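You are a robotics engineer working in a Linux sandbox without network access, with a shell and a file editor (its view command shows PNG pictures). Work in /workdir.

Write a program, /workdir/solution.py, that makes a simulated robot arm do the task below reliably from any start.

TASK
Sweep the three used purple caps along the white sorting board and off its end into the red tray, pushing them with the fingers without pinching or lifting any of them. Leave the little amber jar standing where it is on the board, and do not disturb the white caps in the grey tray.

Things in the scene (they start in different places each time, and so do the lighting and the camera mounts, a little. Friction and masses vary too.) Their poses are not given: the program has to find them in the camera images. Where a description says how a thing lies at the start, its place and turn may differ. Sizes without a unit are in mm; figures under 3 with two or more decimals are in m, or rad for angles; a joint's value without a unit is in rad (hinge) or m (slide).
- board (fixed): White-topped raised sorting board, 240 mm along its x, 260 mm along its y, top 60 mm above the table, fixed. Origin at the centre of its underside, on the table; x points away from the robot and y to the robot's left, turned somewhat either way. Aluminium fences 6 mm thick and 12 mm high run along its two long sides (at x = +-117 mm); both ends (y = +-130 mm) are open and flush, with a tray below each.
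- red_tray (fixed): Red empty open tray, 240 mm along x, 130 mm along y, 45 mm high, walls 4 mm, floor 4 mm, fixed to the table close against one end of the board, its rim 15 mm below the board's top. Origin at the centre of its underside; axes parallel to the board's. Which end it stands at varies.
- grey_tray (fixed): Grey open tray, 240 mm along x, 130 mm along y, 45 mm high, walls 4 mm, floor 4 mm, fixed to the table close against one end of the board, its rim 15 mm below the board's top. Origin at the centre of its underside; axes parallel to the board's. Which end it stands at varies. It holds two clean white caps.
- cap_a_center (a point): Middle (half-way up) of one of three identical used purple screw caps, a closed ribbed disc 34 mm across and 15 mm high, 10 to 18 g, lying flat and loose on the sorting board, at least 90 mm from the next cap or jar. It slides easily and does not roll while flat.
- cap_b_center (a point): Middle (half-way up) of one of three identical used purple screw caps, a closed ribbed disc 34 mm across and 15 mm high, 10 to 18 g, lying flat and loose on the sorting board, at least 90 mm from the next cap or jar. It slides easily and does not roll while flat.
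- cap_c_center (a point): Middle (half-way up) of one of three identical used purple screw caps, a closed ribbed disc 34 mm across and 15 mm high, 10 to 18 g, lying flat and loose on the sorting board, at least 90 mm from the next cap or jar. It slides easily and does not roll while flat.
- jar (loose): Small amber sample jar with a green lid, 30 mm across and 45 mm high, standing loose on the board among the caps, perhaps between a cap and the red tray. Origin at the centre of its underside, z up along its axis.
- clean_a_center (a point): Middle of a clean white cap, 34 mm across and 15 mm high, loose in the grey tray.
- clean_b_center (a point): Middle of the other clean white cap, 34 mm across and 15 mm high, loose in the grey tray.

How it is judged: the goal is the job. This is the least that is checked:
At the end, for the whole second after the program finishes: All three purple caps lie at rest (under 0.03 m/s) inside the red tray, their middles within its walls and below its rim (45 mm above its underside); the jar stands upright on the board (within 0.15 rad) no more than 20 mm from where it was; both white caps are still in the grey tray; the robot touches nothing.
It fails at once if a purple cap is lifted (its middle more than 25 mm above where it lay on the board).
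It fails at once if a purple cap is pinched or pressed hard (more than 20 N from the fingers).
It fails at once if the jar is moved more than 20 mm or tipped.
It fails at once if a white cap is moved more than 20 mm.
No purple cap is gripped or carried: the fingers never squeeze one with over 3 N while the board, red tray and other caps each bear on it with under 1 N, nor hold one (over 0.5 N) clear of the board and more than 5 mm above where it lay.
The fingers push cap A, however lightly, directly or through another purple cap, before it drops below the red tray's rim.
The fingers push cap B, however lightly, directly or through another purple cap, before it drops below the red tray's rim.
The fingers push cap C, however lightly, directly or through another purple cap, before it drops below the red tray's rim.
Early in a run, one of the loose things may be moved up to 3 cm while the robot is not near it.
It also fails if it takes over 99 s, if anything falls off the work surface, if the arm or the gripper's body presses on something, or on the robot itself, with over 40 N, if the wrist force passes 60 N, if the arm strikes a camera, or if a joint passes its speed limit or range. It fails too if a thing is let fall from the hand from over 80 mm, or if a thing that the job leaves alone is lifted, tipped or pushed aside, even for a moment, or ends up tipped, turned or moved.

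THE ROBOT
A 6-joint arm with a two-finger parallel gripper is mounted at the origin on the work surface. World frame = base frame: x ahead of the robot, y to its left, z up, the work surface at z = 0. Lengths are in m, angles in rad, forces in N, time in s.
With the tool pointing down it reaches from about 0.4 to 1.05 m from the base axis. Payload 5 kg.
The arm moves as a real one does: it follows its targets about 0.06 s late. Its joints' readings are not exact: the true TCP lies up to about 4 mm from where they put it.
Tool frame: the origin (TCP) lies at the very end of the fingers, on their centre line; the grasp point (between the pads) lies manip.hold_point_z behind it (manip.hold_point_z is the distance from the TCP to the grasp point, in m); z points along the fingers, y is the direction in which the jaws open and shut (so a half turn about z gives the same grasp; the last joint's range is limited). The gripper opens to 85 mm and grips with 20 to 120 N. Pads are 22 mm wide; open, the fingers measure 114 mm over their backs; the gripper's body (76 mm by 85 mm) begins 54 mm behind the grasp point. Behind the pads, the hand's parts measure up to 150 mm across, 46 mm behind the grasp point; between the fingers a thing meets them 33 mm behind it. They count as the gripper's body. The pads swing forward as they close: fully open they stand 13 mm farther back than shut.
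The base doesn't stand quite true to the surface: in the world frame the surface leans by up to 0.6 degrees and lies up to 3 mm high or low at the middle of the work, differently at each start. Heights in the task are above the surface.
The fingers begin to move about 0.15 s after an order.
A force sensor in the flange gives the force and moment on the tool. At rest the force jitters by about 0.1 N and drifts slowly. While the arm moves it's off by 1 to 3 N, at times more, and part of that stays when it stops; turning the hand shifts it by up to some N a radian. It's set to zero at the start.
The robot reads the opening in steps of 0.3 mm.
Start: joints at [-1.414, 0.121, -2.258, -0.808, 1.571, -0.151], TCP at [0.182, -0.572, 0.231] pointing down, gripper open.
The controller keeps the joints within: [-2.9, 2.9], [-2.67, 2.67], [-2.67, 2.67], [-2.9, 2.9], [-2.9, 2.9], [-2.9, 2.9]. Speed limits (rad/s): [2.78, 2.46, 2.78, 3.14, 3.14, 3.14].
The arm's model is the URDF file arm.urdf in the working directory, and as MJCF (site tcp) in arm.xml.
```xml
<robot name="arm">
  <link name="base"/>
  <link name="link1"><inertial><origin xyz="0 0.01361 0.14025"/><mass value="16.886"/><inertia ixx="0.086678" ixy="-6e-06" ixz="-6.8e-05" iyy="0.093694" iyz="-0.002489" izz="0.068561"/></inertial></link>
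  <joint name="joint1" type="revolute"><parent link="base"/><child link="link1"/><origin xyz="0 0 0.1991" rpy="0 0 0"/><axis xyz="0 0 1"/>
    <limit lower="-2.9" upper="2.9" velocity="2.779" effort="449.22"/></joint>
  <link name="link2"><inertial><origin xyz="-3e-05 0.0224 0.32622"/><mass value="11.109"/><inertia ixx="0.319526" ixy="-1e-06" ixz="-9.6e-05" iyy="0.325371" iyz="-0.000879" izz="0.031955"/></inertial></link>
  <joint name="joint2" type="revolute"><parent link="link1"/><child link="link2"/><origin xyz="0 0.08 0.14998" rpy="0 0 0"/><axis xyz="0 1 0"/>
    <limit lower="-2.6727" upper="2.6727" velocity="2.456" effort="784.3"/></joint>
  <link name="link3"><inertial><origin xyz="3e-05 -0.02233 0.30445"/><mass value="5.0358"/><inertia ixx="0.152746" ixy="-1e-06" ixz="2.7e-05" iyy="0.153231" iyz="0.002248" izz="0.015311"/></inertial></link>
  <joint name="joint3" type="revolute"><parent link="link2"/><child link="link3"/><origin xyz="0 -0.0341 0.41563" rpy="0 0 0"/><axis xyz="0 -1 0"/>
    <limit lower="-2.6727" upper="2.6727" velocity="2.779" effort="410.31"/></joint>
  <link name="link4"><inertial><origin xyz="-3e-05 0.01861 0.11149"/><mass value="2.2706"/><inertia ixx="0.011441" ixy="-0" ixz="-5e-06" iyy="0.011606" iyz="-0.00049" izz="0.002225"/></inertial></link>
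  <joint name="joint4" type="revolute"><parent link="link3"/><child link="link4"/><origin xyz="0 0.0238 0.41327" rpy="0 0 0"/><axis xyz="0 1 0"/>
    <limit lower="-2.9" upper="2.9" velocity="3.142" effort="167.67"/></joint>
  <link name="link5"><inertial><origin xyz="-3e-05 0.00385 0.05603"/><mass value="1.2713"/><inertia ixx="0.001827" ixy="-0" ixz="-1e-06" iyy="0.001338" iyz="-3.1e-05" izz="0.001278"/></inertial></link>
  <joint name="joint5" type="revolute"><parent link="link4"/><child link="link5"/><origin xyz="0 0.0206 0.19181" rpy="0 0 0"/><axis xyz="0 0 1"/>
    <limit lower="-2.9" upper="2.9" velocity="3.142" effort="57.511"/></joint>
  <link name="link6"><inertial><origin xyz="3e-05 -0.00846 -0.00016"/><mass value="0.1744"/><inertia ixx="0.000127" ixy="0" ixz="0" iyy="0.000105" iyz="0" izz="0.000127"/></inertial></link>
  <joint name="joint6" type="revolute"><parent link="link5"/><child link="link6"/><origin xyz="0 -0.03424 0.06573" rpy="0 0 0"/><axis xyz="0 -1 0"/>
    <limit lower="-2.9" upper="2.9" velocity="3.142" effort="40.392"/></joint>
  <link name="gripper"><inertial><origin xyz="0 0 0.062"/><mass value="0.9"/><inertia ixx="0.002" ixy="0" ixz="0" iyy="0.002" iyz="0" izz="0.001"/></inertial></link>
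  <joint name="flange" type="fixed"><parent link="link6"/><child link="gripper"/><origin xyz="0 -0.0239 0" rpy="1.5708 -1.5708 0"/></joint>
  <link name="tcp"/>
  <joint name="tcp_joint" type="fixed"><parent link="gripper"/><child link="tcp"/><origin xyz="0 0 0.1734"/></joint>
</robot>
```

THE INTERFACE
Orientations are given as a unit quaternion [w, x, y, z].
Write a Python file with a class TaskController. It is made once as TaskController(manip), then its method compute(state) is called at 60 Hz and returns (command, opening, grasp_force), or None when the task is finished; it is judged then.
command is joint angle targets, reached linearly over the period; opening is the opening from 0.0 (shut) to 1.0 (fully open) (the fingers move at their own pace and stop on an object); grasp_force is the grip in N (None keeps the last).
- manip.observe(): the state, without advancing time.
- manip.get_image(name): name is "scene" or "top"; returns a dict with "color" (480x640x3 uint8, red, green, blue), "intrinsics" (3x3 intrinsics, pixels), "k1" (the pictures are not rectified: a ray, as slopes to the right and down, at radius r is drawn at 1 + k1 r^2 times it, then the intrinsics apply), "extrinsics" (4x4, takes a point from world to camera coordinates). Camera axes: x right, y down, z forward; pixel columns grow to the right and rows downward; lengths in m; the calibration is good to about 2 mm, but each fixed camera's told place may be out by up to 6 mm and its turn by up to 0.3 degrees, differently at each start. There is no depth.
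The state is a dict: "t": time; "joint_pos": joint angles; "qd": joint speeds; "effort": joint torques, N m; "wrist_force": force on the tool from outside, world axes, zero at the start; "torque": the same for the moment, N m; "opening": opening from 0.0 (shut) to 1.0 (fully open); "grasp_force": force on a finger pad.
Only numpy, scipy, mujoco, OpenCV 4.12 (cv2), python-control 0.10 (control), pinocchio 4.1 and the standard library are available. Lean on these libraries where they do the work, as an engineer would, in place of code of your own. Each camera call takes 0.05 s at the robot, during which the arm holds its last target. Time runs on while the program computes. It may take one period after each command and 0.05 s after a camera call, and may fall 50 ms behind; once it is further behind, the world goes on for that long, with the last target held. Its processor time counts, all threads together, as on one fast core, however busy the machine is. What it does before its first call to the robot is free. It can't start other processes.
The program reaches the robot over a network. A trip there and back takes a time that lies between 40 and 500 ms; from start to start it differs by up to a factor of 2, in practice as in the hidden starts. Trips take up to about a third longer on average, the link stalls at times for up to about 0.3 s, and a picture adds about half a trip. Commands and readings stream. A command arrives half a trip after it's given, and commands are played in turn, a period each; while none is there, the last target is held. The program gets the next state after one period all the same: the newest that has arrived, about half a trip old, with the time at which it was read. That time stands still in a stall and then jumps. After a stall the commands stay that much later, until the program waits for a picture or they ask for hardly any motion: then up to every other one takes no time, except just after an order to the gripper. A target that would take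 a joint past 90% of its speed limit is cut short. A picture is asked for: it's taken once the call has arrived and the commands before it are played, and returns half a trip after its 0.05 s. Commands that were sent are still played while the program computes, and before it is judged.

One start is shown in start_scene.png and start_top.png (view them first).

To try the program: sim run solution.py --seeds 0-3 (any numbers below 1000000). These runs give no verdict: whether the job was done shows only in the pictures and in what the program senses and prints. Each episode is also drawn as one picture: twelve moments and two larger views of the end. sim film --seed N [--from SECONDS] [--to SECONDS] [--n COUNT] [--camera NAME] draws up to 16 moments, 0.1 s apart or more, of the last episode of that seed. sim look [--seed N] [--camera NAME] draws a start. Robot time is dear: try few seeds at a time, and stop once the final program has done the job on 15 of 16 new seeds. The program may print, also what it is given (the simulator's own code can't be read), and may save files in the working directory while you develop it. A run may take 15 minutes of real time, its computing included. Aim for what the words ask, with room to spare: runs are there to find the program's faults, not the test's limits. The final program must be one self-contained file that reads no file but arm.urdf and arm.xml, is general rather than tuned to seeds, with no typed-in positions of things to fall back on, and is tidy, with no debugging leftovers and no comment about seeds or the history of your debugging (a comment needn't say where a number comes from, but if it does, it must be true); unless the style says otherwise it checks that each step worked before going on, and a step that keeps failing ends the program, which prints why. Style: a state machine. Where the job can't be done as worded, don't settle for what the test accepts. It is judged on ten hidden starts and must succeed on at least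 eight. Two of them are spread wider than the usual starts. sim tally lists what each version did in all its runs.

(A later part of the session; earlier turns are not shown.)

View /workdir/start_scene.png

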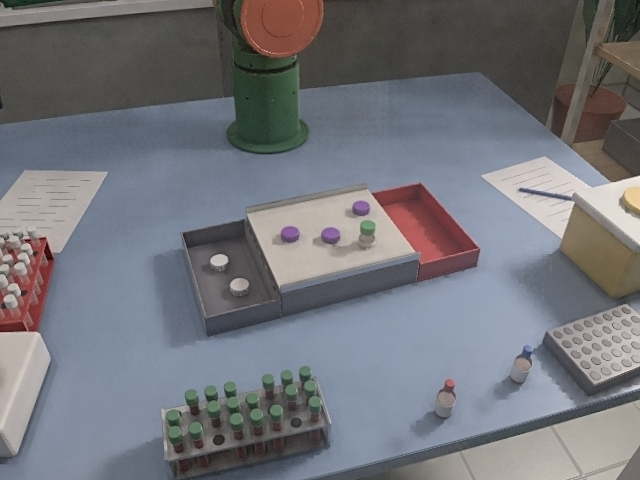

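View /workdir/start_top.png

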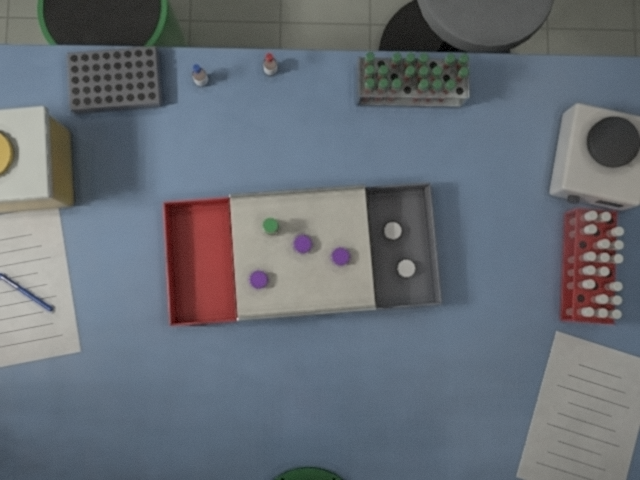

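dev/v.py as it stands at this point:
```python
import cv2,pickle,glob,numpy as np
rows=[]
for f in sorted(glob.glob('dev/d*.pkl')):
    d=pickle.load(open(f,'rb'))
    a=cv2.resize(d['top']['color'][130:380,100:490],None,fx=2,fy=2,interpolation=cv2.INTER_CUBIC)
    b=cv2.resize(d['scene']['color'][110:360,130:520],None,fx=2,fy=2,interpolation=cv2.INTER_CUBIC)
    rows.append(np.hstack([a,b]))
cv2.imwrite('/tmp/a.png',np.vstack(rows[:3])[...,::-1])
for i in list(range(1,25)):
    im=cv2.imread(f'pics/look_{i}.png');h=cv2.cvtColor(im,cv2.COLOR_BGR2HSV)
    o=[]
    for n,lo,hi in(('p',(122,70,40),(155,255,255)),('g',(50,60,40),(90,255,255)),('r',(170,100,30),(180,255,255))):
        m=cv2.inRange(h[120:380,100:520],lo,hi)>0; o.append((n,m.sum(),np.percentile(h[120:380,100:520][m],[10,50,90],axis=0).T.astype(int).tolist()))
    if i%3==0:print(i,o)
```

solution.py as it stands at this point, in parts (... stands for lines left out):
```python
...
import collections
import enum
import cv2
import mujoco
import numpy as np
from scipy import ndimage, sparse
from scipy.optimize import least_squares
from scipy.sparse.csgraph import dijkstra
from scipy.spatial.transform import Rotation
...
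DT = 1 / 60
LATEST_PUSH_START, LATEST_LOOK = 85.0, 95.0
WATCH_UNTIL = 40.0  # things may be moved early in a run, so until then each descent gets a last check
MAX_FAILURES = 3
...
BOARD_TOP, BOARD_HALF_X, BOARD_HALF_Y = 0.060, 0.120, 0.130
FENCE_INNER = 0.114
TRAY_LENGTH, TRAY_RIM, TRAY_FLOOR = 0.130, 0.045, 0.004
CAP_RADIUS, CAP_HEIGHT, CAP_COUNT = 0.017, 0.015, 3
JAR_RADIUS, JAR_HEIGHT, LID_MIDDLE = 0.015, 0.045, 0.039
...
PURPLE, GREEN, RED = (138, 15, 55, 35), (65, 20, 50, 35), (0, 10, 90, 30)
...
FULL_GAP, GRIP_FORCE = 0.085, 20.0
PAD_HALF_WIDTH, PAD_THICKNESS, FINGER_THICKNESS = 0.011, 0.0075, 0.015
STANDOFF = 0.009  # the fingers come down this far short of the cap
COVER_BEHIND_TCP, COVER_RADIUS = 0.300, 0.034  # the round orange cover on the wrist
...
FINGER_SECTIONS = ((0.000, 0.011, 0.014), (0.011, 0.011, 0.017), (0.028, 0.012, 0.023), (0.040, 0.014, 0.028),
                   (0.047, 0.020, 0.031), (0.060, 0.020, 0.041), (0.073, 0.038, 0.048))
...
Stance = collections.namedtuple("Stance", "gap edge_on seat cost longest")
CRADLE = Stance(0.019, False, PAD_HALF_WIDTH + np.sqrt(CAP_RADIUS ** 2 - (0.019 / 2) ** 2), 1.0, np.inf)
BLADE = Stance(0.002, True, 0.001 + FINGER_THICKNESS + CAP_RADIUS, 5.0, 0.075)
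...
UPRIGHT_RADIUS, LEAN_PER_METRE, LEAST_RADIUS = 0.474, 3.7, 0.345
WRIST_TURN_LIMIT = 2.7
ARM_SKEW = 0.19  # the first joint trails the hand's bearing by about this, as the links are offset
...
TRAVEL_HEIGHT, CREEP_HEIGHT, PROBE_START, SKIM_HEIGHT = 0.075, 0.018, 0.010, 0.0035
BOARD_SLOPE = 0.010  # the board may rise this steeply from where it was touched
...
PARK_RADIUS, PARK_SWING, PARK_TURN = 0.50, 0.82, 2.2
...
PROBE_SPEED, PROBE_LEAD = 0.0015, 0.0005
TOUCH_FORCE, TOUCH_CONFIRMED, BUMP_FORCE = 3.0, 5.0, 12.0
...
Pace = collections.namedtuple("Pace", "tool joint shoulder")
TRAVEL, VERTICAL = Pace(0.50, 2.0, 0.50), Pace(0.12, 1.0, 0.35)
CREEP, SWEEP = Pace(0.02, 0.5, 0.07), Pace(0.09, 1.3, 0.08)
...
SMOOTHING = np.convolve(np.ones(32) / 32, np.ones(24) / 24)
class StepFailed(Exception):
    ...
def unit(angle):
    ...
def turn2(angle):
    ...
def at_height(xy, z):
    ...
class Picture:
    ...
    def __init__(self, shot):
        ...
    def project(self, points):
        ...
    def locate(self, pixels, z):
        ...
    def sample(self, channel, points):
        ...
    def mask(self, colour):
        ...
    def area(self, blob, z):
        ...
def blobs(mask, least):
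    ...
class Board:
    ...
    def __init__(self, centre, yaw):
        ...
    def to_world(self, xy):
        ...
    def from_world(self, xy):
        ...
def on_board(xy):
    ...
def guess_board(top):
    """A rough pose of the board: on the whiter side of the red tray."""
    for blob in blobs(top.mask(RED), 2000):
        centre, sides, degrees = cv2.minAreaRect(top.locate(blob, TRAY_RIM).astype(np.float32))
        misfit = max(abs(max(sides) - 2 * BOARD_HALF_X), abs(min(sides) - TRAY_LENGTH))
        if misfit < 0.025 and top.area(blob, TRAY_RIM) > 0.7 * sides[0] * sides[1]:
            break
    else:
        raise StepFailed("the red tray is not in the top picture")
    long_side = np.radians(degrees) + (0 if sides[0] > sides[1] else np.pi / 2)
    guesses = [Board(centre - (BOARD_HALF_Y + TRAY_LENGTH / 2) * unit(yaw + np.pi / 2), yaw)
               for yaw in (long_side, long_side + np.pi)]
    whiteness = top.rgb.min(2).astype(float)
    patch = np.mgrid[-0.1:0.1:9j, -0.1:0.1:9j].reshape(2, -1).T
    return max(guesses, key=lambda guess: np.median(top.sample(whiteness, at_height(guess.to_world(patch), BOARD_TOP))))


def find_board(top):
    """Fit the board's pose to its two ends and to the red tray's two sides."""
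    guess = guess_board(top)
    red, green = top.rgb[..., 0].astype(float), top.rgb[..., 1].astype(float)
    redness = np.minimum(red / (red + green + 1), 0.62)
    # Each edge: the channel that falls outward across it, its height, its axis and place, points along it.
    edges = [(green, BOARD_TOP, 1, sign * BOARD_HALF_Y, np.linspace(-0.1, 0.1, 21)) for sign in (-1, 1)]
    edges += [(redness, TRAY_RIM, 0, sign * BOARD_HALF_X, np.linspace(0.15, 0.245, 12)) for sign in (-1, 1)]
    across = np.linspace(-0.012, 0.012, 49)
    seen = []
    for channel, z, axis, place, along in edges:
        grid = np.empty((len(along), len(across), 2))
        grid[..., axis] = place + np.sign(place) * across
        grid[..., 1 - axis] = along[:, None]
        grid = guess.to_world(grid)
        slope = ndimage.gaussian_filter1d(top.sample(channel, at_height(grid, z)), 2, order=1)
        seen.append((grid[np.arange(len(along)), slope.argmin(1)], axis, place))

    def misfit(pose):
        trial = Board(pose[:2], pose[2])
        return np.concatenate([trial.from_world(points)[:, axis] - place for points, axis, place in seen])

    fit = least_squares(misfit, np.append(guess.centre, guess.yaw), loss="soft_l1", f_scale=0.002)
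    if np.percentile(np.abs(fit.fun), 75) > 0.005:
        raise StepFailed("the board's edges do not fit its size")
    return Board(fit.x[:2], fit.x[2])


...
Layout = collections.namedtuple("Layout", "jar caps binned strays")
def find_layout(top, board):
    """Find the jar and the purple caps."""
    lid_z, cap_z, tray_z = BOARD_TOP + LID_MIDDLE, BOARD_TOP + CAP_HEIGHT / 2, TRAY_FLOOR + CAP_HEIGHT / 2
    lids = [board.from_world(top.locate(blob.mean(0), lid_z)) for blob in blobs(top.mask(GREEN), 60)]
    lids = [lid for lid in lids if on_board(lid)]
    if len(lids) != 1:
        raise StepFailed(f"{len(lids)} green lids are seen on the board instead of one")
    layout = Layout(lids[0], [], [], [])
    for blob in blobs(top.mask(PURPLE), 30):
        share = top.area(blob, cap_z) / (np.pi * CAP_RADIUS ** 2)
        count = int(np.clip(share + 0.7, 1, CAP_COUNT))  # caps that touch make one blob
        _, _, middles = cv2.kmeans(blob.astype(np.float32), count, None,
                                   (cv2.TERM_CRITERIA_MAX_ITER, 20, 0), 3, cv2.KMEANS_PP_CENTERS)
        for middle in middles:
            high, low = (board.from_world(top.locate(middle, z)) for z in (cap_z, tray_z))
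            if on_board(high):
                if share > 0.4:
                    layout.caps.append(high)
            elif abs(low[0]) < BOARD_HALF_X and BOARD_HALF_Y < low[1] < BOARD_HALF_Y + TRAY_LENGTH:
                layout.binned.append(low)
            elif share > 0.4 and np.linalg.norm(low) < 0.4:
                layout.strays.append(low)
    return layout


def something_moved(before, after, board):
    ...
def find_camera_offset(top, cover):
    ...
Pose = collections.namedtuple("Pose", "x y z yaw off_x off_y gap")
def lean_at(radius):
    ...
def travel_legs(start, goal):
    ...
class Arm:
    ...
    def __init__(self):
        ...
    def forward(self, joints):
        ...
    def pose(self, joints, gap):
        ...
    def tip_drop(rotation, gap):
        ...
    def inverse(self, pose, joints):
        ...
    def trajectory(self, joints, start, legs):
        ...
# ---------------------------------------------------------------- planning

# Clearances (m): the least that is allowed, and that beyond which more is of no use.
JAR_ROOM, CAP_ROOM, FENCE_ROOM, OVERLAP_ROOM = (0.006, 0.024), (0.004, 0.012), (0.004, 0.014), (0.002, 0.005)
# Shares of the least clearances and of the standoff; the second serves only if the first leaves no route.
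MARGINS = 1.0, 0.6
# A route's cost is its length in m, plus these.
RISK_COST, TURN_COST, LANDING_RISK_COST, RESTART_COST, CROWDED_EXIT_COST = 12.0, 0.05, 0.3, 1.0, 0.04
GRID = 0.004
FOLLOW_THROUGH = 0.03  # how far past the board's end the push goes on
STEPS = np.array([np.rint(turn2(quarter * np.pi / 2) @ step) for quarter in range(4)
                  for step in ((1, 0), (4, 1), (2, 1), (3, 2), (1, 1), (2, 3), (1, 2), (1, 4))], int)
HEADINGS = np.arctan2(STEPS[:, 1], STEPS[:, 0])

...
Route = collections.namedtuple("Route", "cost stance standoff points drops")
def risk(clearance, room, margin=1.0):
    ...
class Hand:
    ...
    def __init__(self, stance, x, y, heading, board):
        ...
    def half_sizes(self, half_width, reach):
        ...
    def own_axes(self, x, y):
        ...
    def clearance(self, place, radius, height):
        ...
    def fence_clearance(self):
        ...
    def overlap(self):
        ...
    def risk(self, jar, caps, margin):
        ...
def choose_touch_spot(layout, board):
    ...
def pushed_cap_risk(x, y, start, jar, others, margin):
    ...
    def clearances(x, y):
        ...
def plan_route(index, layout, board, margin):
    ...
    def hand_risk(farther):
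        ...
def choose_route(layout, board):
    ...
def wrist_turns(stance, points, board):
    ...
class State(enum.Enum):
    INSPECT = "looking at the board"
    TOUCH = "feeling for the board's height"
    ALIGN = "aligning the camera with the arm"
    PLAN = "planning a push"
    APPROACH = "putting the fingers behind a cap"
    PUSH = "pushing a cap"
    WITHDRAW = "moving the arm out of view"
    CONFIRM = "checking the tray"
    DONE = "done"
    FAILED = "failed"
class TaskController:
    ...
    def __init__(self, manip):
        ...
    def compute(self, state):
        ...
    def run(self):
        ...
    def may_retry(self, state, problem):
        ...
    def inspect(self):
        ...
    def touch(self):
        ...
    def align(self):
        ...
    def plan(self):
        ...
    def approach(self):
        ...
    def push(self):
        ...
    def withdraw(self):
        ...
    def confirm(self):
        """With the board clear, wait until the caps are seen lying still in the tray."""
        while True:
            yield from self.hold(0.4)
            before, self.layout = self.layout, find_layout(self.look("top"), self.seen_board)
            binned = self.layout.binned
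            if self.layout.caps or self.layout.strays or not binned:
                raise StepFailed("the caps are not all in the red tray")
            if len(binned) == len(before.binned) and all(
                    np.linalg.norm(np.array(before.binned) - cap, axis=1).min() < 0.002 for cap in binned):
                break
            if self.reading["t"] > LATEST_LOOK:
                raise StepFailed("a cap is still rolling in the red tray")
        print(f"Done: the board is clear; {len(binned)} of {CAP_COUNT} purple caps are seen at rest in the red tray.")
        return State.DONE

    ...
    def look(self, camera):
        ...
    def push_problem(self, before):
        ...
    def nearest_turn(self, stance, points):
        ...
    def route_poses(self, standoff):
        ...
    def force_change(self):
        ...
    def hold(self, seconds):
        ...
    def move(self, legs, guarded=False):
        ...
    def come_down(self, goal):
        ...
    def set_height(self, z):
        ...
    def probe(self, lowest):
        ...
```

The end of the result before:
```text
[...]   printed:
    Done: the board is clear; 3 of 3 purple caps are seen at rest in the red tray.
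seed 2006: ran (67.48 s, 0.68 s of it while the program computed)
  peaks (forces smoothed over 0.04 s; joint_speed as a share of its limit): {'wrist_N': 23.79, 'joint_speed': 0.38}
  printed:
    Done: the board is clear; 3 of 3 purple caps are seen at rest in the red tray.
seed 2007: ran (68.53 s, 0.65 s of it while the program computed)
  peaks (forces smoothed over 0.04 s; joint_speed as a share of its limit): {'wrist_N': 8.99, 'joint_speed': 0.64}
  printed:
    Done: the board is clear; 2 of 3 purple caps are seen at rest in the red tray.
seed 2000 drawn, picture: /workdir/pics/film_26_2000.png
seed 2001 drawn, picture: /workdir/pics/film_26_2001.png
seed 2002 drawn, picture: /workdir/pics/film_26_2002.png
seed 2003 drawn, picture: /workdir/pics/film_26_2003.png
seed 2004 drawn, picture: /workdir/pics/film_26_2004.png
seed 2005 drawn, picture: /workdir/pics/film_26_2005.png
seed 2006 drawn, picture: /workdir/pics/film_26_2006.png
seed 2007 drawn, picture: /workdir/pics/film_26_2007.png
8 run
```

```bash
cd /workdir; cat > dev/ends.py <<'E'
import sys,cv2,numpy as np,glob
o=[]
for s in sys.argv[2:]:
    f=sorted(glob.glob(f'pics/film_*_{s}.png'),key=lambda f:int(f.split('_')[1]))[-1];im=cv2.imread(f)[675:]
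    a=np.hstack([im[90:370,90:490],im[110:390,700:1100]]);cv2.putText(a,s,(5,20),0,.7,(0,255,255),2);o.append(a)
k=float(sys.argv[1])
M=np.vstack(o) if len(o)<3 else np.vstack([np.hstack(o[i:i+2]) for i in range(0,len(o),2)])
cv2.imwrite('/tmp/a.png',cv2.resize(M,None,fx=k,fy=k,interpolation=cv2.INTER_CUBIC))
E
python dev/ends.py 2.2 2001 2007
```

View /tmp/a.png

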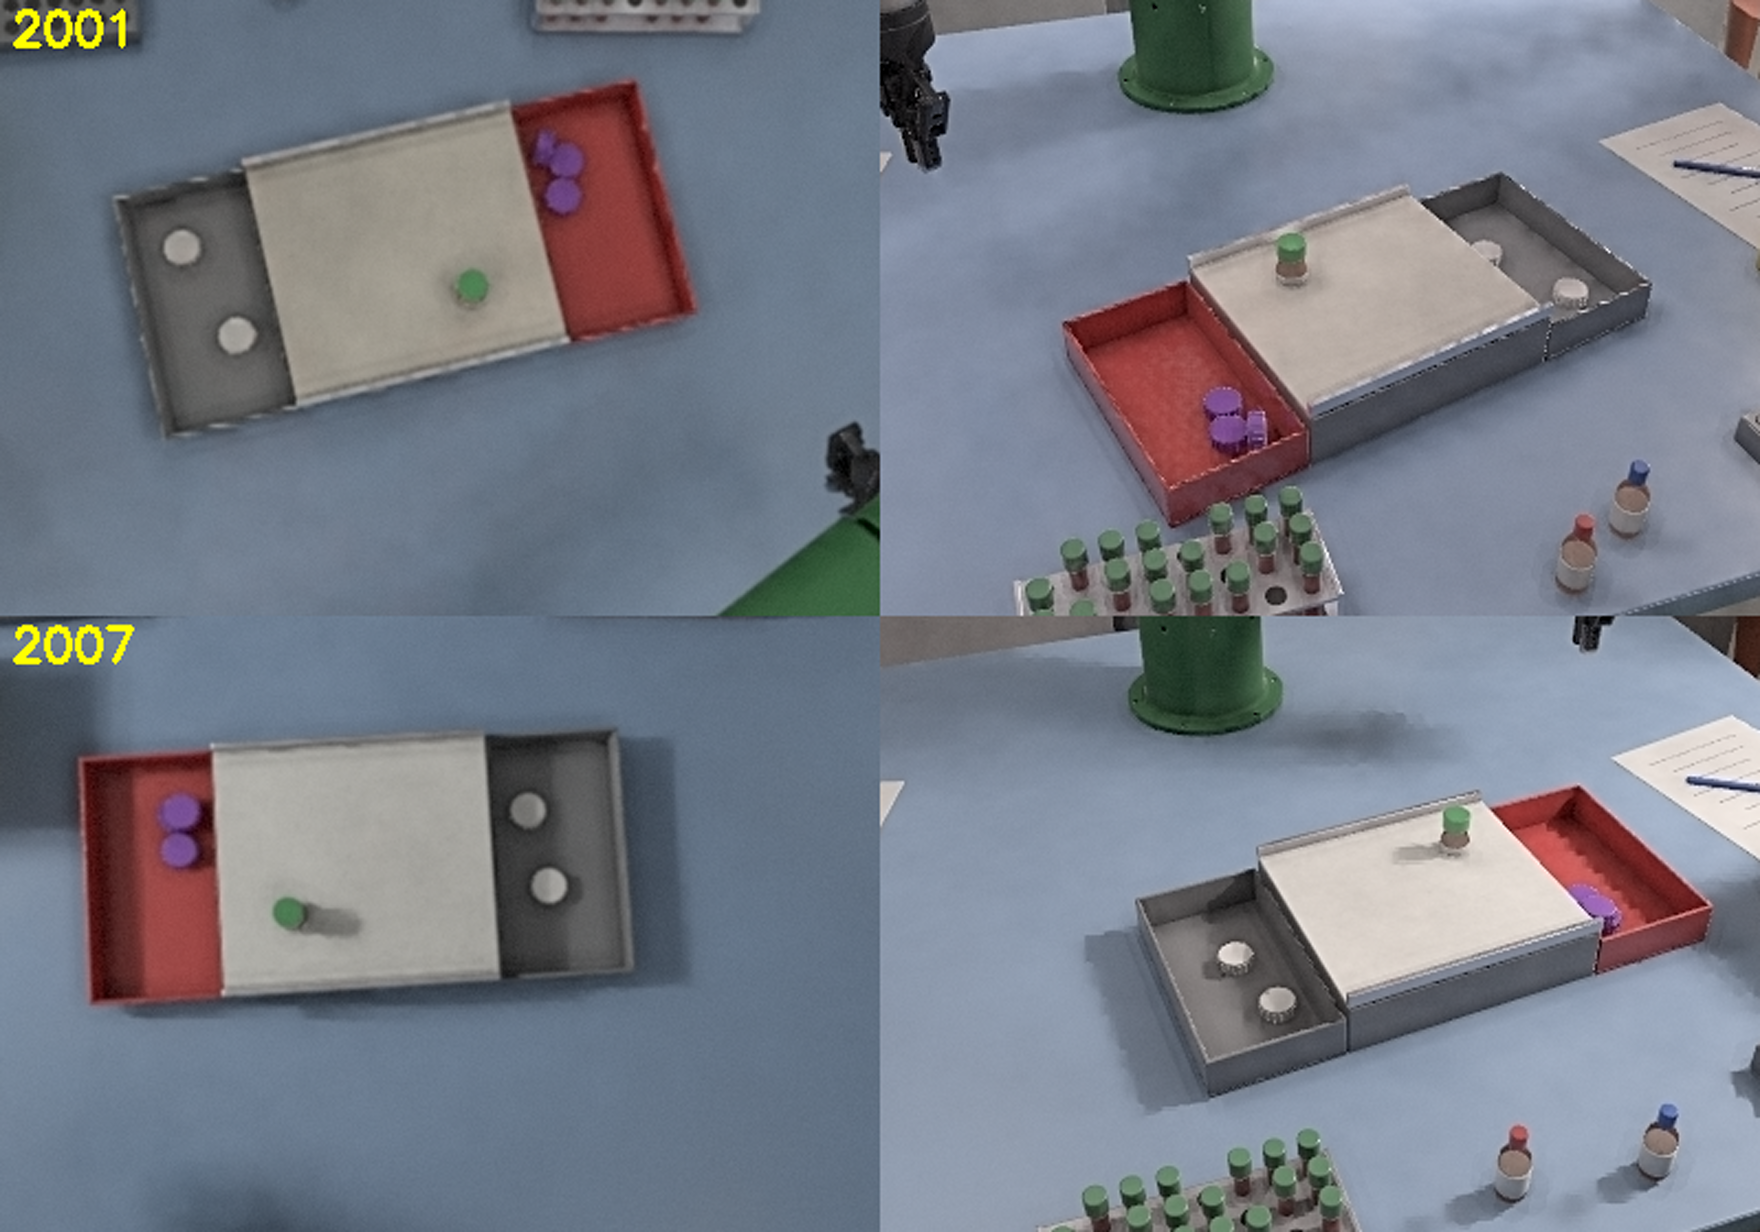

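```bash
cd /workdir; sim film --seed 2007 --from 60 --to 66 --n 12 --camera top; sim film --seed 2007 --from 61.5 --to 64.5 --n 12 --camera scene;  sim run solution.py --seeds 2008-2015; sim tally
```

```text
picture: /workdir/pics/part_2_2007.png
picture: /workdir/pics/part_3_2007.png
seed 2008: ran (65.29 s, 0.69 s of it while the program computed)
  peaks (forces smoothed over 0.04 s; joint_speed as a share of its limit): {'wrist_N': 13.31, 'joint_speed': 0.63}
  printed:
    Done: the board is clear; 3 of 3 purple caps are seen at rest in the red tray.
seed 2009: ran (63.91 s, 0.69 s of it while the program computed)
  peaks (forces smoothed over 0.04 s; joint_speed as a share of its limit): {'wrist_N': 21.9, 'joint_speed': 0.38}
  printed:
    Done: the board is clear; 3 of 3 purple caps are seen at rest in the red tray.
seed 2010: ran (62.18 s, 0.69 s of it while the program computed)
  peaks (forces smoothed over 0.04 s; joint_speed as a share of its limit): {'wrist_N': 14.92, 'joint_speed': 0.63}
  printed:
    Done: the board is clear; 3 of 3 purple caps are seen at rest in the red tray.
seed 2011: ran (71.82 s, 0.7 s of it while the program computed)
  peaks (forces smoothed over 0.04 s; joint_speed as a share of its limit): {'wrist_N': 18.51, 'joint_speed': 0.66}
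  printed:
    Done: the board is clear; 3 of 3 purple caps are seen at rest in the red tray.
seed 2012: ran (61.42 s, 0.75 s of it while the program computed)
  peaks (forces smoothed over 0.04 s; joint_speed as a share of its limit): {'wrist_N': 10.93, 'joint_speed': 0.35}
  printed:
    Done: the board is clear; 3 of 3 purple caps are seen at rest in the red tray.
seed 2013: ran (63.16 s, 0.63 s of it while the program computed)
  peaks (forces smoothed over 0.04 s; joint_speed as a share of its limit): {'wrist_N': 13.03, 'joint_speed': 0.4}
  printed:
    Done: the board is clear; 3 of 3 purple caps are seen at rest in the red tray.
seed 2014: ran (6.52 s)
  peaks (forces smoothed over 0.04 s; joint_speed as a share of its limit): {'wrist_N': 0.11, 'joint_speed': 0.0}
  printed:
    Trying again after looking at the board: 0 green lids are seen on the board instead of one.
    Trying again after looking at the board: 0 green lids are seen on the board instead of one.
    Giving up after looking at the board: 0 green lids are seen on the board instead of one.
seed 2015: ran (65.01 s, 0.69 s of it while the program computed)
  peaks (forces smoothed over 0.04 s; joint_speed as a share of its limit): {'wrist_N': 14.88, 'joint_speed': 0.39}
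  printed:
    Done: the board is clear; 3 of 3 purple caps are seen at rest in the red tray.
seed 2008 drawn, picture: /workdir/pics/film_34_2008.png
seed 2009 drawn, picture: /workdir/pics/film_34_2009.png
seed 2010 drawn, picture: /workdir/pics/film_34_2010.png
seed 2011 drawn, picture: /workdir/pics/film_34_2011.png
seed 2012 drawn, picture: /workdir/pics/film_34_2012.png
seed 2013 drawn, picture: /workdir/pics/film_34_2013.png
seed 2014 drawn, picture: /workdir/pics/film_34_2014.png
seed 2015 drawn, picture: /workdir/pics/film_34_2015.png
8 run
version 1, dev/cap.py: 4 runs, on seeds 0-3; peak wrist force 0 N, highest fall 0 mm, largest shift of a thing to be left alone 0 mm
version 2, dev/exp.py: 1 runs, on seeds 0; peak wrist force 61 N, highest fall 0 mm, largest shift of a thing to be left alone 0 mm
version 3, dev/exp.py: 1 runs, on seeds 0; peak wrist force 21 N, highest fall 0 mm, largest shift of a thing to be left alone 0 mm
version 4, dev/logged.py: 2 runs, on seeds 0-1; peak wrist force 12 N, highest fall 21 mm, largest shift of a thing to be left alone 0 mm
version 5, dev/blade.py: 1 runs, on seeds 3; peak wrist force 17 N, highest fall 19 mm, largest shift of a thing to be left alone 0 mm
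version 6, dev/logged.py: 3 runs, on seeds 4-5,7; peak wrist force 37 N, highest fall 22 mm, largest shift of a thing to be left alone 0 mm
version 7, dev/logged.py: 6 runs, on seeds 100-105; peak wrist force 25 N, highest fall 24 mm, largest shift of a thing to be left alone 0 mm
version 8, solution.py as it stands: 16 runs, on seeds 2000-2015; peak wrist force 25 N, highest fall 26 mm, largest shift of a thing to be left alone 0 mm
```

View /workdir/pics/part_3_2007.png

```bash
cd /workdir; f=$(sim look --seed 2014 --camera top | cut -d' ' -f2); echo $f; python - $f <<'E'
import cv2,sys,numpy as np
im=cv2.imread(sys.argv[1]);cv2.imwrite('/tmp/a.png',cv2.resize(im,None,fx=2,fy=2))
h=cv2.cvtColor(cv2.GaussianBlur(im,(3,3),.7),cv2.COLOR_BGR2HSV)
g=im[...,1].astype(int)-np.maximum(im[...,0],im[...,2]);g=cv2.blur(g.astype(np.float32),(7,7));g[:130]=0;g[400:]=0;g[:,:120]=0;g[:,520:]=0
y,x=np.unravel_index(g.argmax(),g.shape);print(x,y,h[y,x-9:x+10].tolist(),im[y,x])
E
```

View /tmp/a.png

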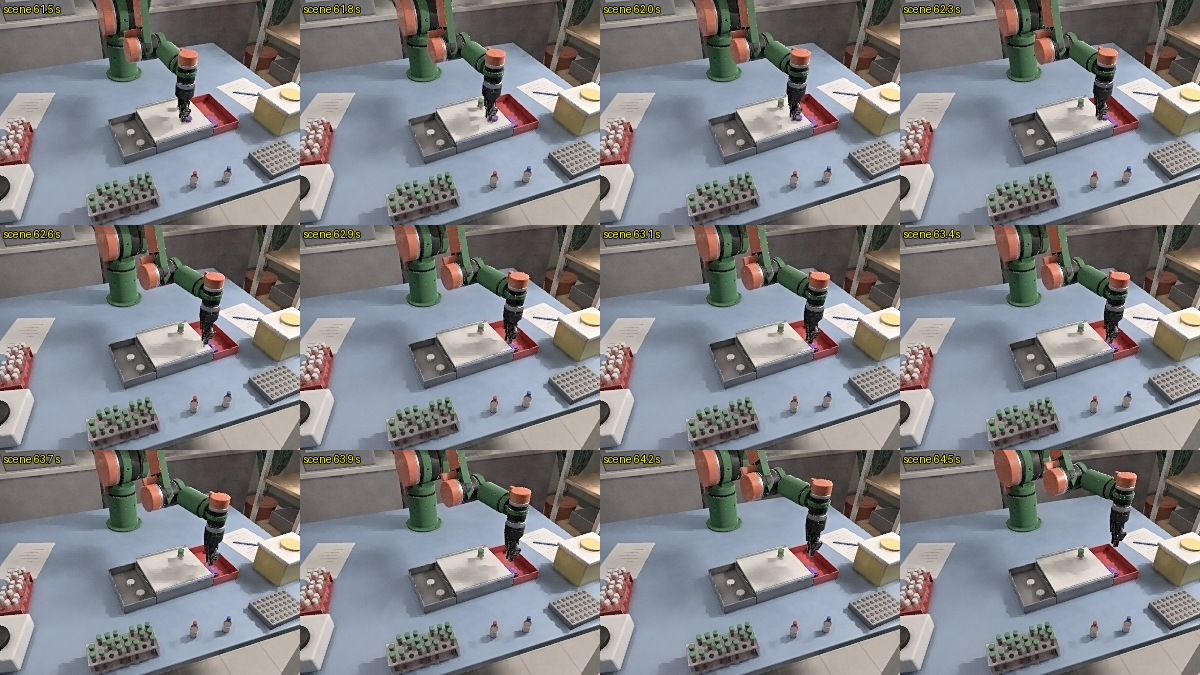

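```text
/workdir/pics/look_25.png
284 236 [[27, 15, 155], [43, 21, 149], [53, 33, 138], [58, 49, 126], [61, 63, 122], [62, 75, 123], [63, 80, 124], [63, 82, 125], [64, 83, 126], [64, 83, 126], [64, 84, 125], [64, 84, 124], [63, 81, 123], [63, 79, 123], [63, 74, 121], [61, 63, 117], [59, 55, 107], [55, 46, 94], [46, 32, 87]] [ 91 127  86]
```

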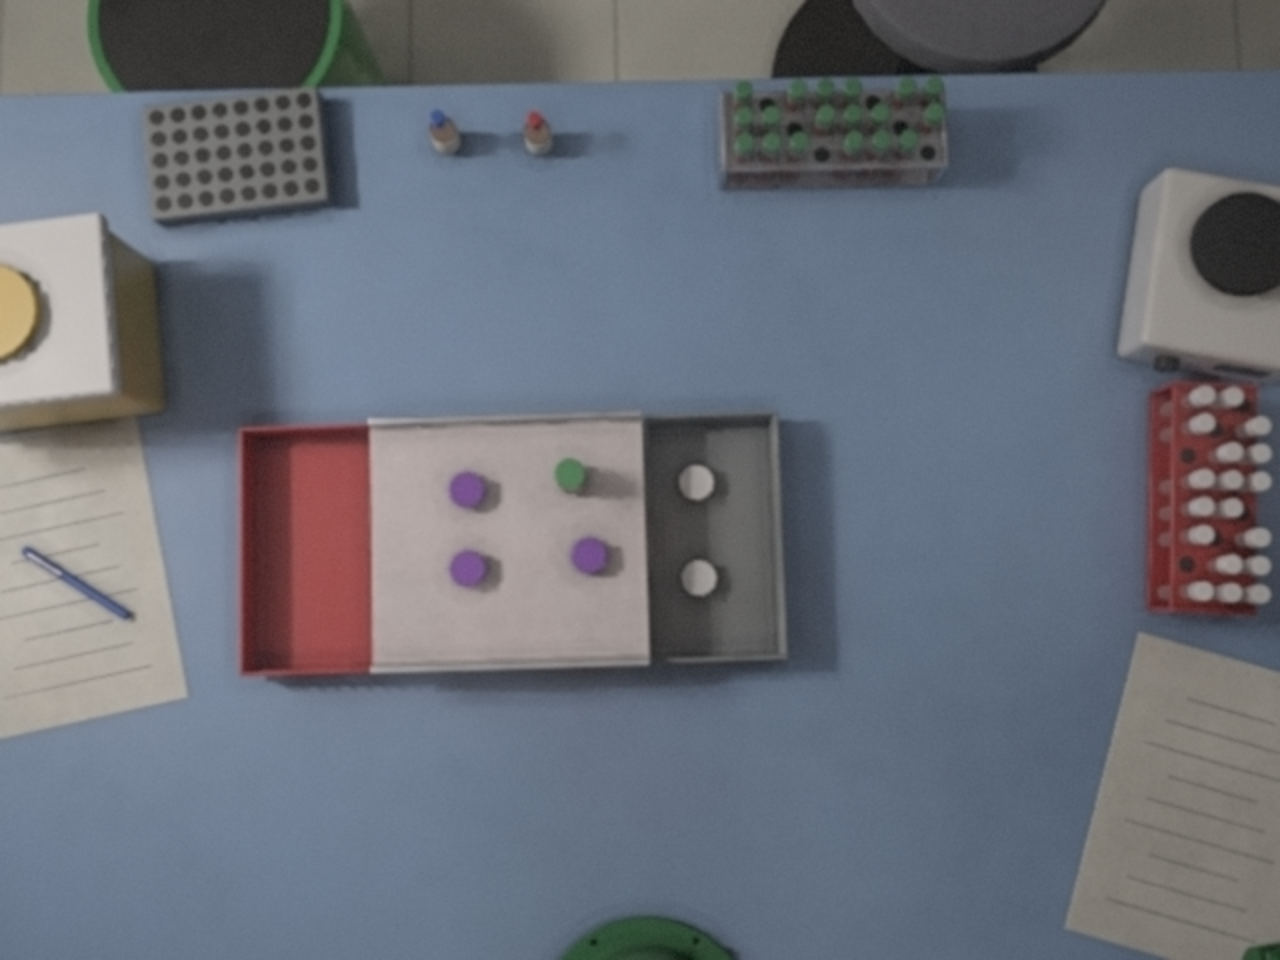

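```bash
cd /workdir; python - <<'E'
import pickle,glob,sys;sys.path.insert(0,'.')
from solution import *
d=pickle.load(open('dev/d18155.pkl','rb'))['top'];d['color']=cv2.imread('pics/look_25.png')[...,::-1]
t=Picture(d);g=guess_board(t);print(g.centre,g.yaw);b=find_board(t);print(b.centre,b.yaw)
for x in blobs(t.mask(GREEN),30):print(len(x),x.mean(0),b.from_world(t.locate(x.mean(0),.1)))
for x in blobs(t.mask(RED),2000):print(len(x),x.mean(0),cv2.minAreaRect(t.locate(x, TRAY_RIM).astype(np.float32)),t.area(x,TRAY_RIM))
E
```

```text
[0.44545889 0.52478546] 3.196280741475976
[0.4470194  0.51746933] 3.1896936133298985
328 [49.99085366 22.99390244] [-0.48609277  0.00352866]
910 [169.85934066  24.68021978] [-0.47535053  0.23486999]
59 [412.3220339   43.83050847] [-0.42344032  0.69690081]
66 [425.87878788  43.56060606] [-0.42324077  0.72264714]
61 [453.01639344  42.8852459 ] [-0.4231176  0.7741838]
70 [466.58571429  42.92857143] [-0.42230774  0.7999102 ]
56 [371.57142857  44.80357143] [-0.42373898  0.61946167]
54 [398.5         43.92592593] [-0.42400248  0.67065858]
66 [439.3030303   55.93939394] [-0.39810767  0.74700082]
65 [467.52307692  55.69230769] [-0.39709631  0.80042133]
63 [384.92063492  56.80952381] [-0.39931761  0.64395124]
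52 [412.86538462  56.94230769] [-0.3975487   0.69686942]
59 [426.25423729  56.89830508] [-0.39691771  0.72221934]
43 [372.06976744  57.74418605] [-0.39817493  0.6195351 ]
61 [399.04918033  69.31147541] [-0.37399967  0.66976567]
53 [426.83018868  69.8490566 ] [-0.37146733  0.72220671]
65 [453.49230769  68.90769231] [-0.37190221  0.77263368]
50 [372.34  70.92] [-0.37228082  0.61916198]
49 [385.93877551  70.57142857] [-0.37223302  0.6448938 ]
50 [440.56  69.6 ] [-0.3712285   0.74815451]
134 [284.65671642 236.58955224] [-0.06093513  0.446965  ]
1317 [322.85421412 470.65679575] [0.35940397 0.50657376]
115 [631.51304348 476.13913043] [0.38162001 1.05247758]
3423 [594.73882559 252.37248028] ((0.5268673300743103, -0.5304067134857178), (0.10013138502836227, 0.22115197777748108), 87.97346496582031) 0.012668284777533727
7801 [152.40238431 275.16997821] ((0.45611774921417236, 0.33007699251174927), (0.23892569541931152, 0.12230544537305832), 3.133396625518799) 0.029097000961314824
```

```bash
cd /workdir; python - <<'E'
s=open('solution.py').read()
def rep(a,b,n=1):
    global s
    assert s.count(a)==n,(a,s.count(a)); s=s.replace(a,b)
rep("on the whiter side of the red tray.","on that side of the red tray where the purple caps lie.")
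i=s.index("    whiteness = top.rgb");j=s.index("\n\ndef find_board")
s=s[:i]+'''    purple = [top.locate(blob.mean(0), BOARD_TOP) for blob in blobs(top.mask(PURPLE), 100)]
    return max(guesses, key=lambda guess: sum(on_board(guess.from_world(place)) for place in purple))
'''+s[j:]
rep("np.percentile(np.abs(fit.fun), 75) > 0.005","np.percentile(np.abs(fit.fun), 85) > 0.005")
rep("count = int(np.clip(share + 0.7, 1, CAP_COUNT))  # caps that touch make one blob","count = int(np.clip(share + 0.8, 1, CAP_COUNT))  # caps that touch make one blob")
rep("12.0, 0.05, 0.3, 1.0, 0.04","12.0, 0.05, 0.3, 1.0, 0.07")
rep('''        print(f"Done: the board is clear; {len(binned)} of {CAP_COUNT} purple caps are seen at rest in the red tray.")
''','''        heaped = "" if len(binned) >= CAP_COUNT else f" (only {len(binned)} can be told apart there)"
        print(f"Done: no purple cap is on or beside the board, and those in the red tray are at rest{heaped}.")
''')
open('solution.py','w').write(s)
E
mkdir -p dev/looks; time (for s in $(seq 3000 3139) 2014; do f=$(sim look --seed $s --camera top | cut -d' ' -f2); mv $f dev/looks/$s.png; done)
cat > dev/pv.py <<'E'
import pickle,glob,sys;sys.path.insert(0,'.')
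import solution
from solution import *
d=pickle.load(open('dev/d18155.pkl','rb'))['top'];A=[];n=0
ls=solution.least_squares
def spy(*a,**k):
    r=ls(*a,**k);spy.res=np.percentile(np.abs(r.fun),85);spy.f=r.fun;return r
solution.least_squares=spy
for f in sorted(glob.glob('dev/looks/*.png')):
    d['color']=cv2.imread(f)[...,::-1];t=Picture(d)
    try:
        b=find_board(t);L=find_layout(t,b);assert len(L.caps)==3 and not L.binned and not L.strays,L
        choose_touch_spot(L,b);p=np.array(L.caps+[L.jar]);D=np.linalg.norm(p[:,None]-p,axis=2)+np.eye(4)
        sh=[t.area(x,.0675)/np.pi/.017**2 for x in blobs(t.mask(PURPLE),30)]
        lid=[len(x) for x in blobs(t.mask(GREEN),30) if on_board(b.from_world(t.locate(x.mean(0),.1)))]
        v=0
        while L.caps and v<8:
            ro=choose_route(L,b);i=np.linalg.norm(np.array(L.caps)-ro.points[0,:2],axis=1).argmin();v+=1
            if ro.drops:L.caps.pop(i)
            else:L.caps[i]=ro.points[-1,:2]
        A.append([*b.centre,spy.res,max(np.ptp(np.percentile(e,[15,85])) for e in np.split(spy.f,[21,42,54])),D.min(),min(sh),max(sh),max(lid),v])
    except Exception as e:print(f,repr(e),spy.res)
np.set_printoptions(suppress=True,linewidth=150);print(len(A));print(np.percentile(A,[0,10,50,90,100],axis=0).round(4))
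E
python dev/pv.py
```

```text
dev/looks/3002.png StepFailed("the board's edges do not fit its size") 0.005816629806354855
dev/looks/3084.png StepFailed("the board's edges do not fit its size") 0.005110036894673896
139
[[  0.4399  -0.1723   0.0004   0.0005   0.0614   0.8405   0.8849 127.       3.    ]
 [  0.4774  -0.1135   0.0007   0.0007   0.0635   0.9361   0.9823 149.       3.    ]
 [  0.5315  -0.0015   0.0022   0.0011   0.0724   1.0271   1.0588 172.       3.    ]
 [  0.5965   0.1143   0.0038   0.0021   0.0874   1.0753   1.1132 188.       3.    ]
 [  0.6247   0.1507   0.0048   0.0057   0.1047   1.1615   1.1856 203.       4.    ]]

real	3m39.620s
user	0m3.489s
sys	0m0.953s
```

```bash
cd /workdir; sed -i 's/share + 0.8, 1/share + 0.65, 1/' solution.py; python - <<'E'
import pickle,glob,sys;sys.path.insert(0,'.')
import solution
from solution import *
ls=solution.least_squares
def spy(*a,**k):
    r=ls(*a,**k);spy.res=np.percentile(np.abs(r.fun),85);spy.f=r.fun;return r
solution.least_squares=spy
o=[]
for f in glob.glob('dev/run_*.pkl'):
    t=Picture(pickle.load(open(f,'rb'))[1][1][3]);find_board(t);o.append(round(spy.res*1e3,1))
print('real calibration',o)
d=pickle.load(open('dev/d18155.pkl','rb'))['top']
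for s in(3002,3084):
    d['color']=cv2.imread(f'dev/looks/{s}.png')[...,::-1]
    try:find_board(Picture(d))
    except StepFailed:pass
    print(s,[np.percentile(e*1e3,[15,85]).round(1).tolist() for e in np.split(spy.f,[21,42,54])])
E
sim run solution.py --seeds 2014,4000-4007 | grep -v drawn
```

```text
real calibration [np.float64(0.7), np.float64(1.2), np.float64(1.7), np.float64(1.8), np.float64(0.8), np.float64(0.7), np.float64(1.7), np.float64(0.5), np.float64(1.2), np.float64(2.0), np.float64(1.2), np.float64(1.5)]
3002 [[-3.2, -2.4], [2.4, 2.9], [-6.0, -4.9], [4.8, 6.4]]
3084 [[-4.1, -3.2], [3.2, 4.3], [-5.5, -4.2], [3.9, 6.0]]
seed 2014: ran (67.29 s, 0.68 s of it while the program computed)
  peaks (forces smoothed over 0.04 s; joint_speed as a share of its limit): {'wrist_N': 12.98, 'joint_speed': 0.41}
  printed:
    Done: no purple cap is on or beside the board, and those in the red tray are at rest.
seed 4000: ran (64.06 s, 0.74 s of it while the program computed)
  peaks (forces smoothed over 0.04 s; joint_speed as a share of its limit): {'wrist_N': 15.24, 'joint_speed': 0.43}
  printed:
    Done: no purple cap is on or beside the board, and those in the red tray are at rest.
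seed 4001: ran (68.78 s, 0.69 s of it while the program computed)
  peaks (forces smoothed over 0.04 s; joint_speed as a share of its limit): {'wrist_N': 16.53, 'joint_speed': 0.32}
  printed:
    Done: no purple cap is on or beside the board, and those in the red tray are at rest.
seed 4002: ran (71.94 s, 0.78 s of it while the program computed)
  peaks (forces smoothed over 0.04 s; joint_speed as a share of its limit): {'wrist_N': 11.33, 'joint_speed': 0.64}
  printed:
    Done: no purple cap is on or beside the board, and those in the red tray are at rest.
seed 4003: ran (64.63 s, 0.7 s of it while the program computed)
  peaks (forces smoothed over 0.04 s; joint_speed as a share of its limit): {'wrist_N': 12.27, 'joint_speed': 0.63}
  printed:
    Done: no purple cap is on or beside the board, and those in the red tray are at rest.
seed 4004: ran (61.58 s, 0.73 s of it while the program computed)
  peaks (forces smoothed over 0.04 s; joint_speed as a share of its limit): {'wrist_N': 19.45, 'joint_speed': 0.64}
  printed:
    Done: no purple cap is on or beside the board, and those in the red tray are at rest.
seed 4005: ran (76.83 s, 0.78 s of it while the program computed)
  peaks (forces smoothed over 0.04 s; joint_speed as a share of its limit): {'wrist_N': 15.23, 'joint_speed': 0.53}
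  printed:
    Done: no purple cap is on or beside the board, and those in the red tray are at rest.
seed 4006: ran (63.31 s, 0.67 s of it while the program computed)
  peaks (forces smoothed over 0.04 s; joint_speed as a share of its limit): {'wrist_N': 26.35, 'joint_speed': 0.65}
  printed:
    Done: no purple cap is on or beside the board, and those in the red tray are at rest.
seed 4007: ran (71.54 s, 0.69 s of it while the program computed)
  peaks (forces smoothed over 0.04 s; joint_speed as a share of its limit): {'wrist_N': 18.61, 'joint_speed': 0.51}
  printed:
    Done: no purple cap is on or beside the board, and those in the red tray are at rest.
9 run
```

```bash
cd /workdir; sim run solution.py --seeds 4008-4015 | grep -v drawn; sim tally | tail -2; python dev/ends.py 0.9 $(seq 4000 4015)
```

View /tmp/a.png

```text
seed 4008: ran (61.36 s, 0.68 s of it while the program computed)
  peaks (forces smoothed over 0.04 s; joint_speed as a share of its limit): {'wrist_N': 16.52, 'joint_speed': 0.68}
  printed:
    Done: no purple cap is on or beside the board, and those in the red tray are at rest.
seed 4009: ran (67.59 s, 0.71 s of it while the program computed)
  peaks (forces smoothed over 0.04 s; joint_speed as a share of its limit): {'wrist_N': 12.07, 'joint_speed': 0.64}
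  printed:
    Done: no purple cap is on or beside the board, and those in the red tray are at rest.
seed 4010: ran (62.3 s, 0.68 s of it while the program computed)
  peaks (forces smoothed over 0.04 s; joint_speed as a share of its limit): {'wrist_N': 20.89, 'joint_speed': 0.46}
  printed:
    Done: no purple cap is on or beside the board, and those in the red tray are at rest.
seed 4011: ran (85.38 s, 0.89 s of it while the program computed)
  peaks (forces smoothed over 0.04 s; joint_speed as a share of its limit): {'wrist_N': 18.87, 'joint_speed': 0.64}
  printed:
    Done: no purple cap is on or beside the board, and those in the red tray are at rest.
seed 4012: ran (65.98 s, 0.64 s of it while the program computed)
  peaks (forces smoothed over 0.04 s; joint_speed as a share of its limit): {'wrist_N': 15.43, 'joint_speed': 0.64}
  printed:
    Done: no purple cap is on or beside the board, and those in the red tray are at rest.
seed 4013: ran (61.38 s, 0.62 s of it while the program computed)
  peaks (forces smoothed over 0.04 s; joint_speed as a share of its limit): {'wrist_N': 12.62, 'joint_speed': 0.4}
  printed:
    Done: no purple cap is on or beside the board, and those in the red tray are at rest.
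seed 4014: ran (66.54 s, 0.67 s of it while the program computed)
  peaks (forces smoothed over 0.04 s; joint_speed as a share of its limit): {'wrist_N': 11.1, 'joint_speed': 0.43}
  printed:
    Done: no purple cap is on or beside the board, and those in the red tray are at rest.
seed 4015: ran (66.27 s, 0.71 s of it while the program computed)
  peaks (forces smoothed over 0.04 s; joint_speed as a share of its limit): {'wrist_N': 17.45, 'joint_speed': 0.45}
  printed:
    Done: no purple cap is on or beside the board, and those in the red tray are at rest.
8 run
version 8, solution.py: 16 runs, on seeds 2000-2015; peak wrist force 25 N, highest fall 26 mm, largest shift of a thing to be left alone 0 mm
version 9, solution.py as it stands: 17 runs, on seeds 2014,4000-4015; peak wrist force 26 N, highest fall 26 mm, largest shift of a thing to be left alone 0 mm
```

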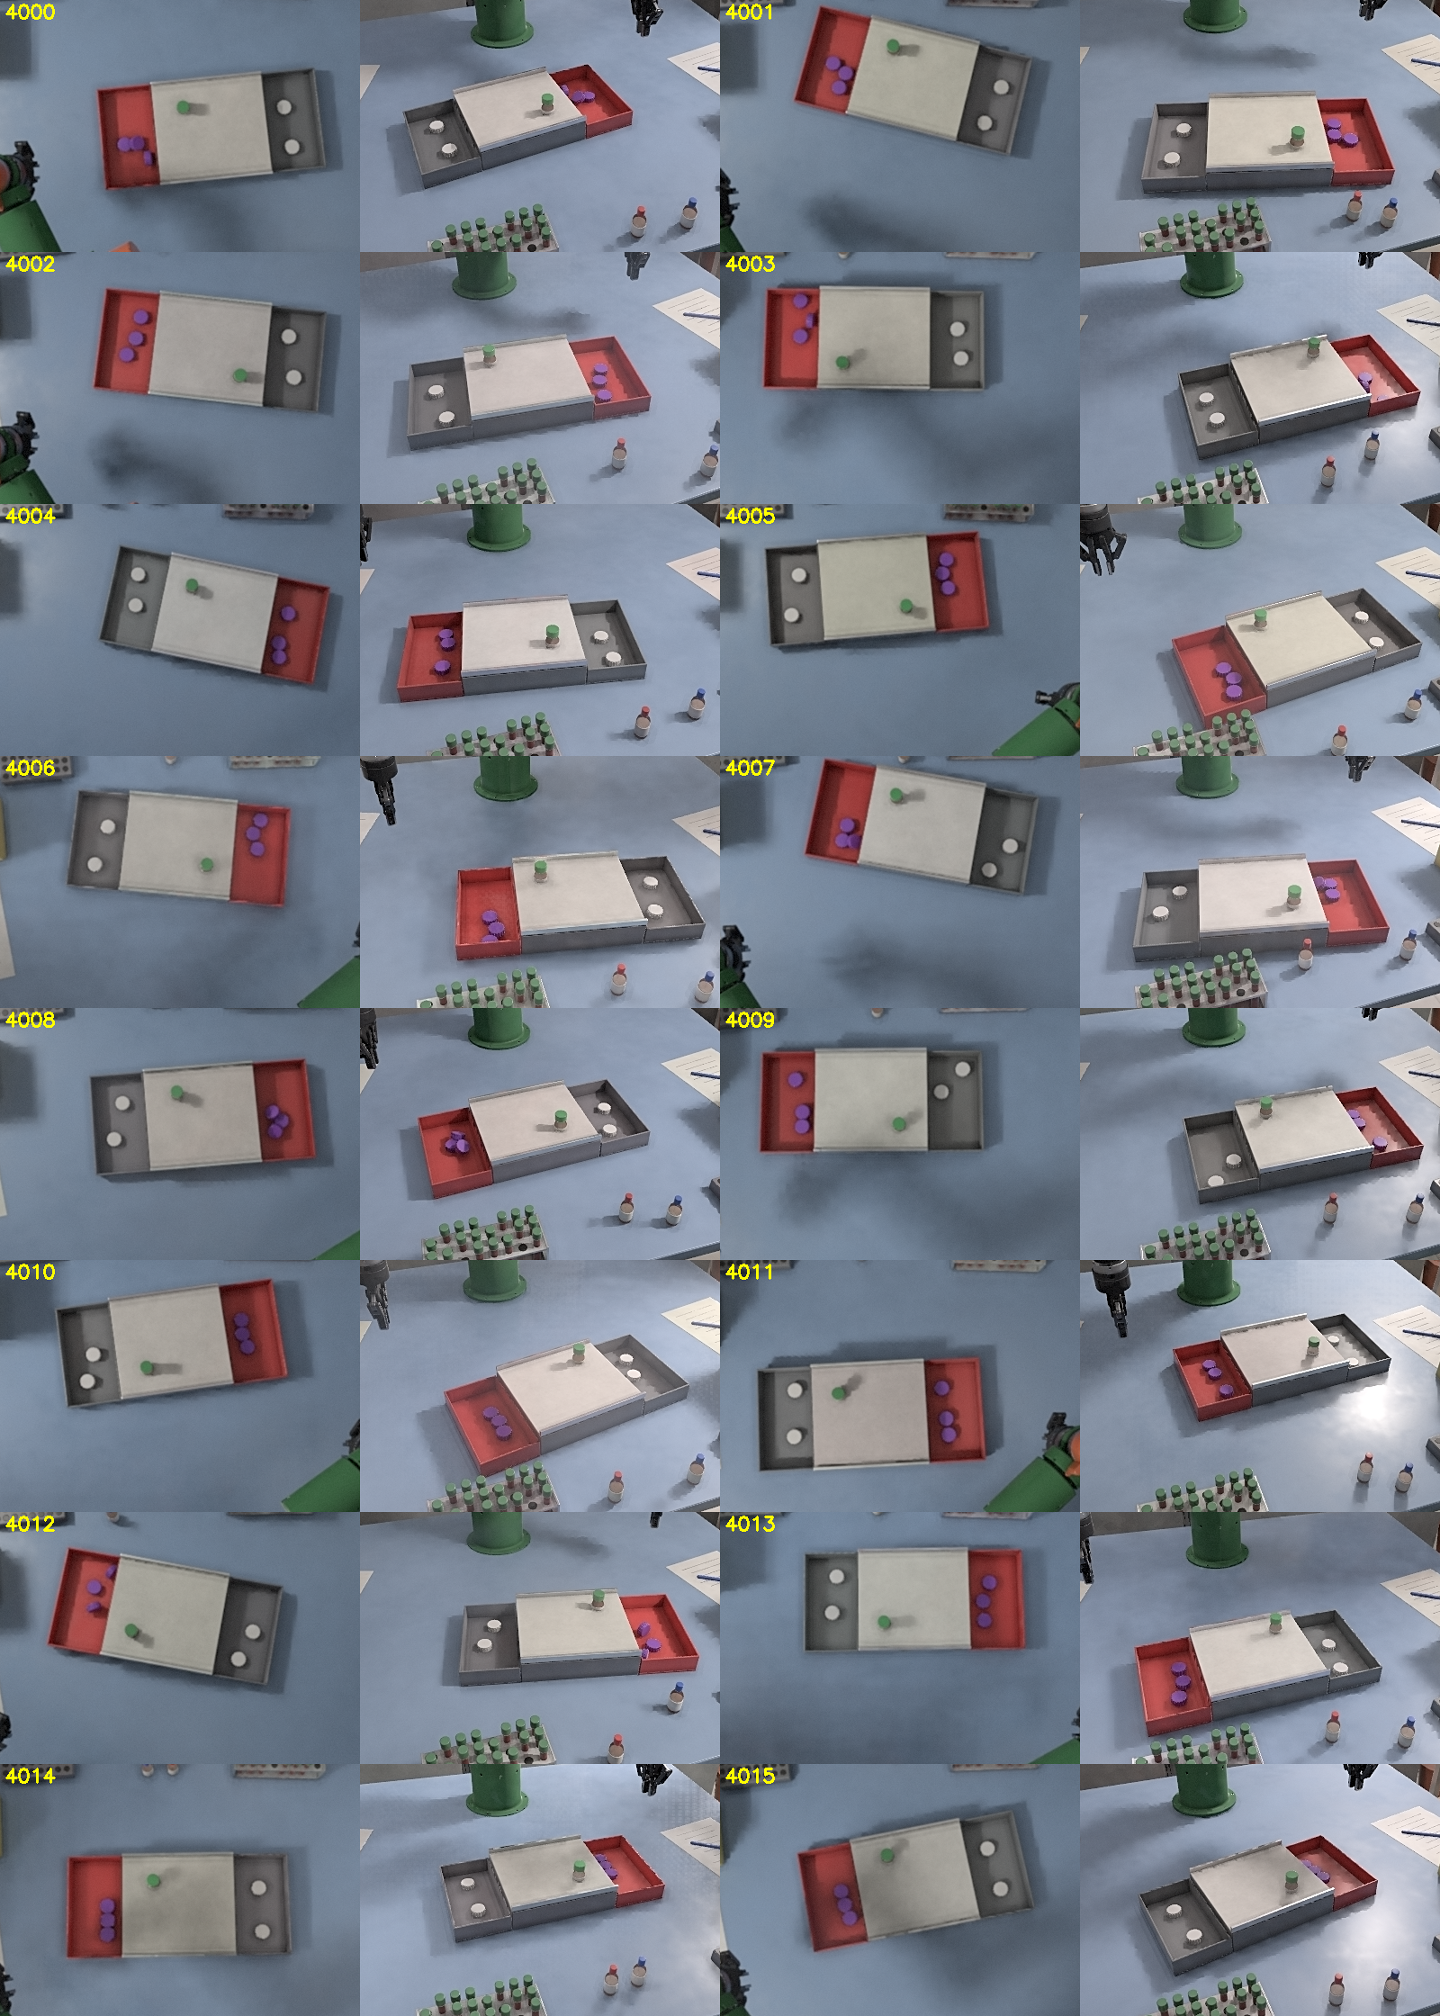

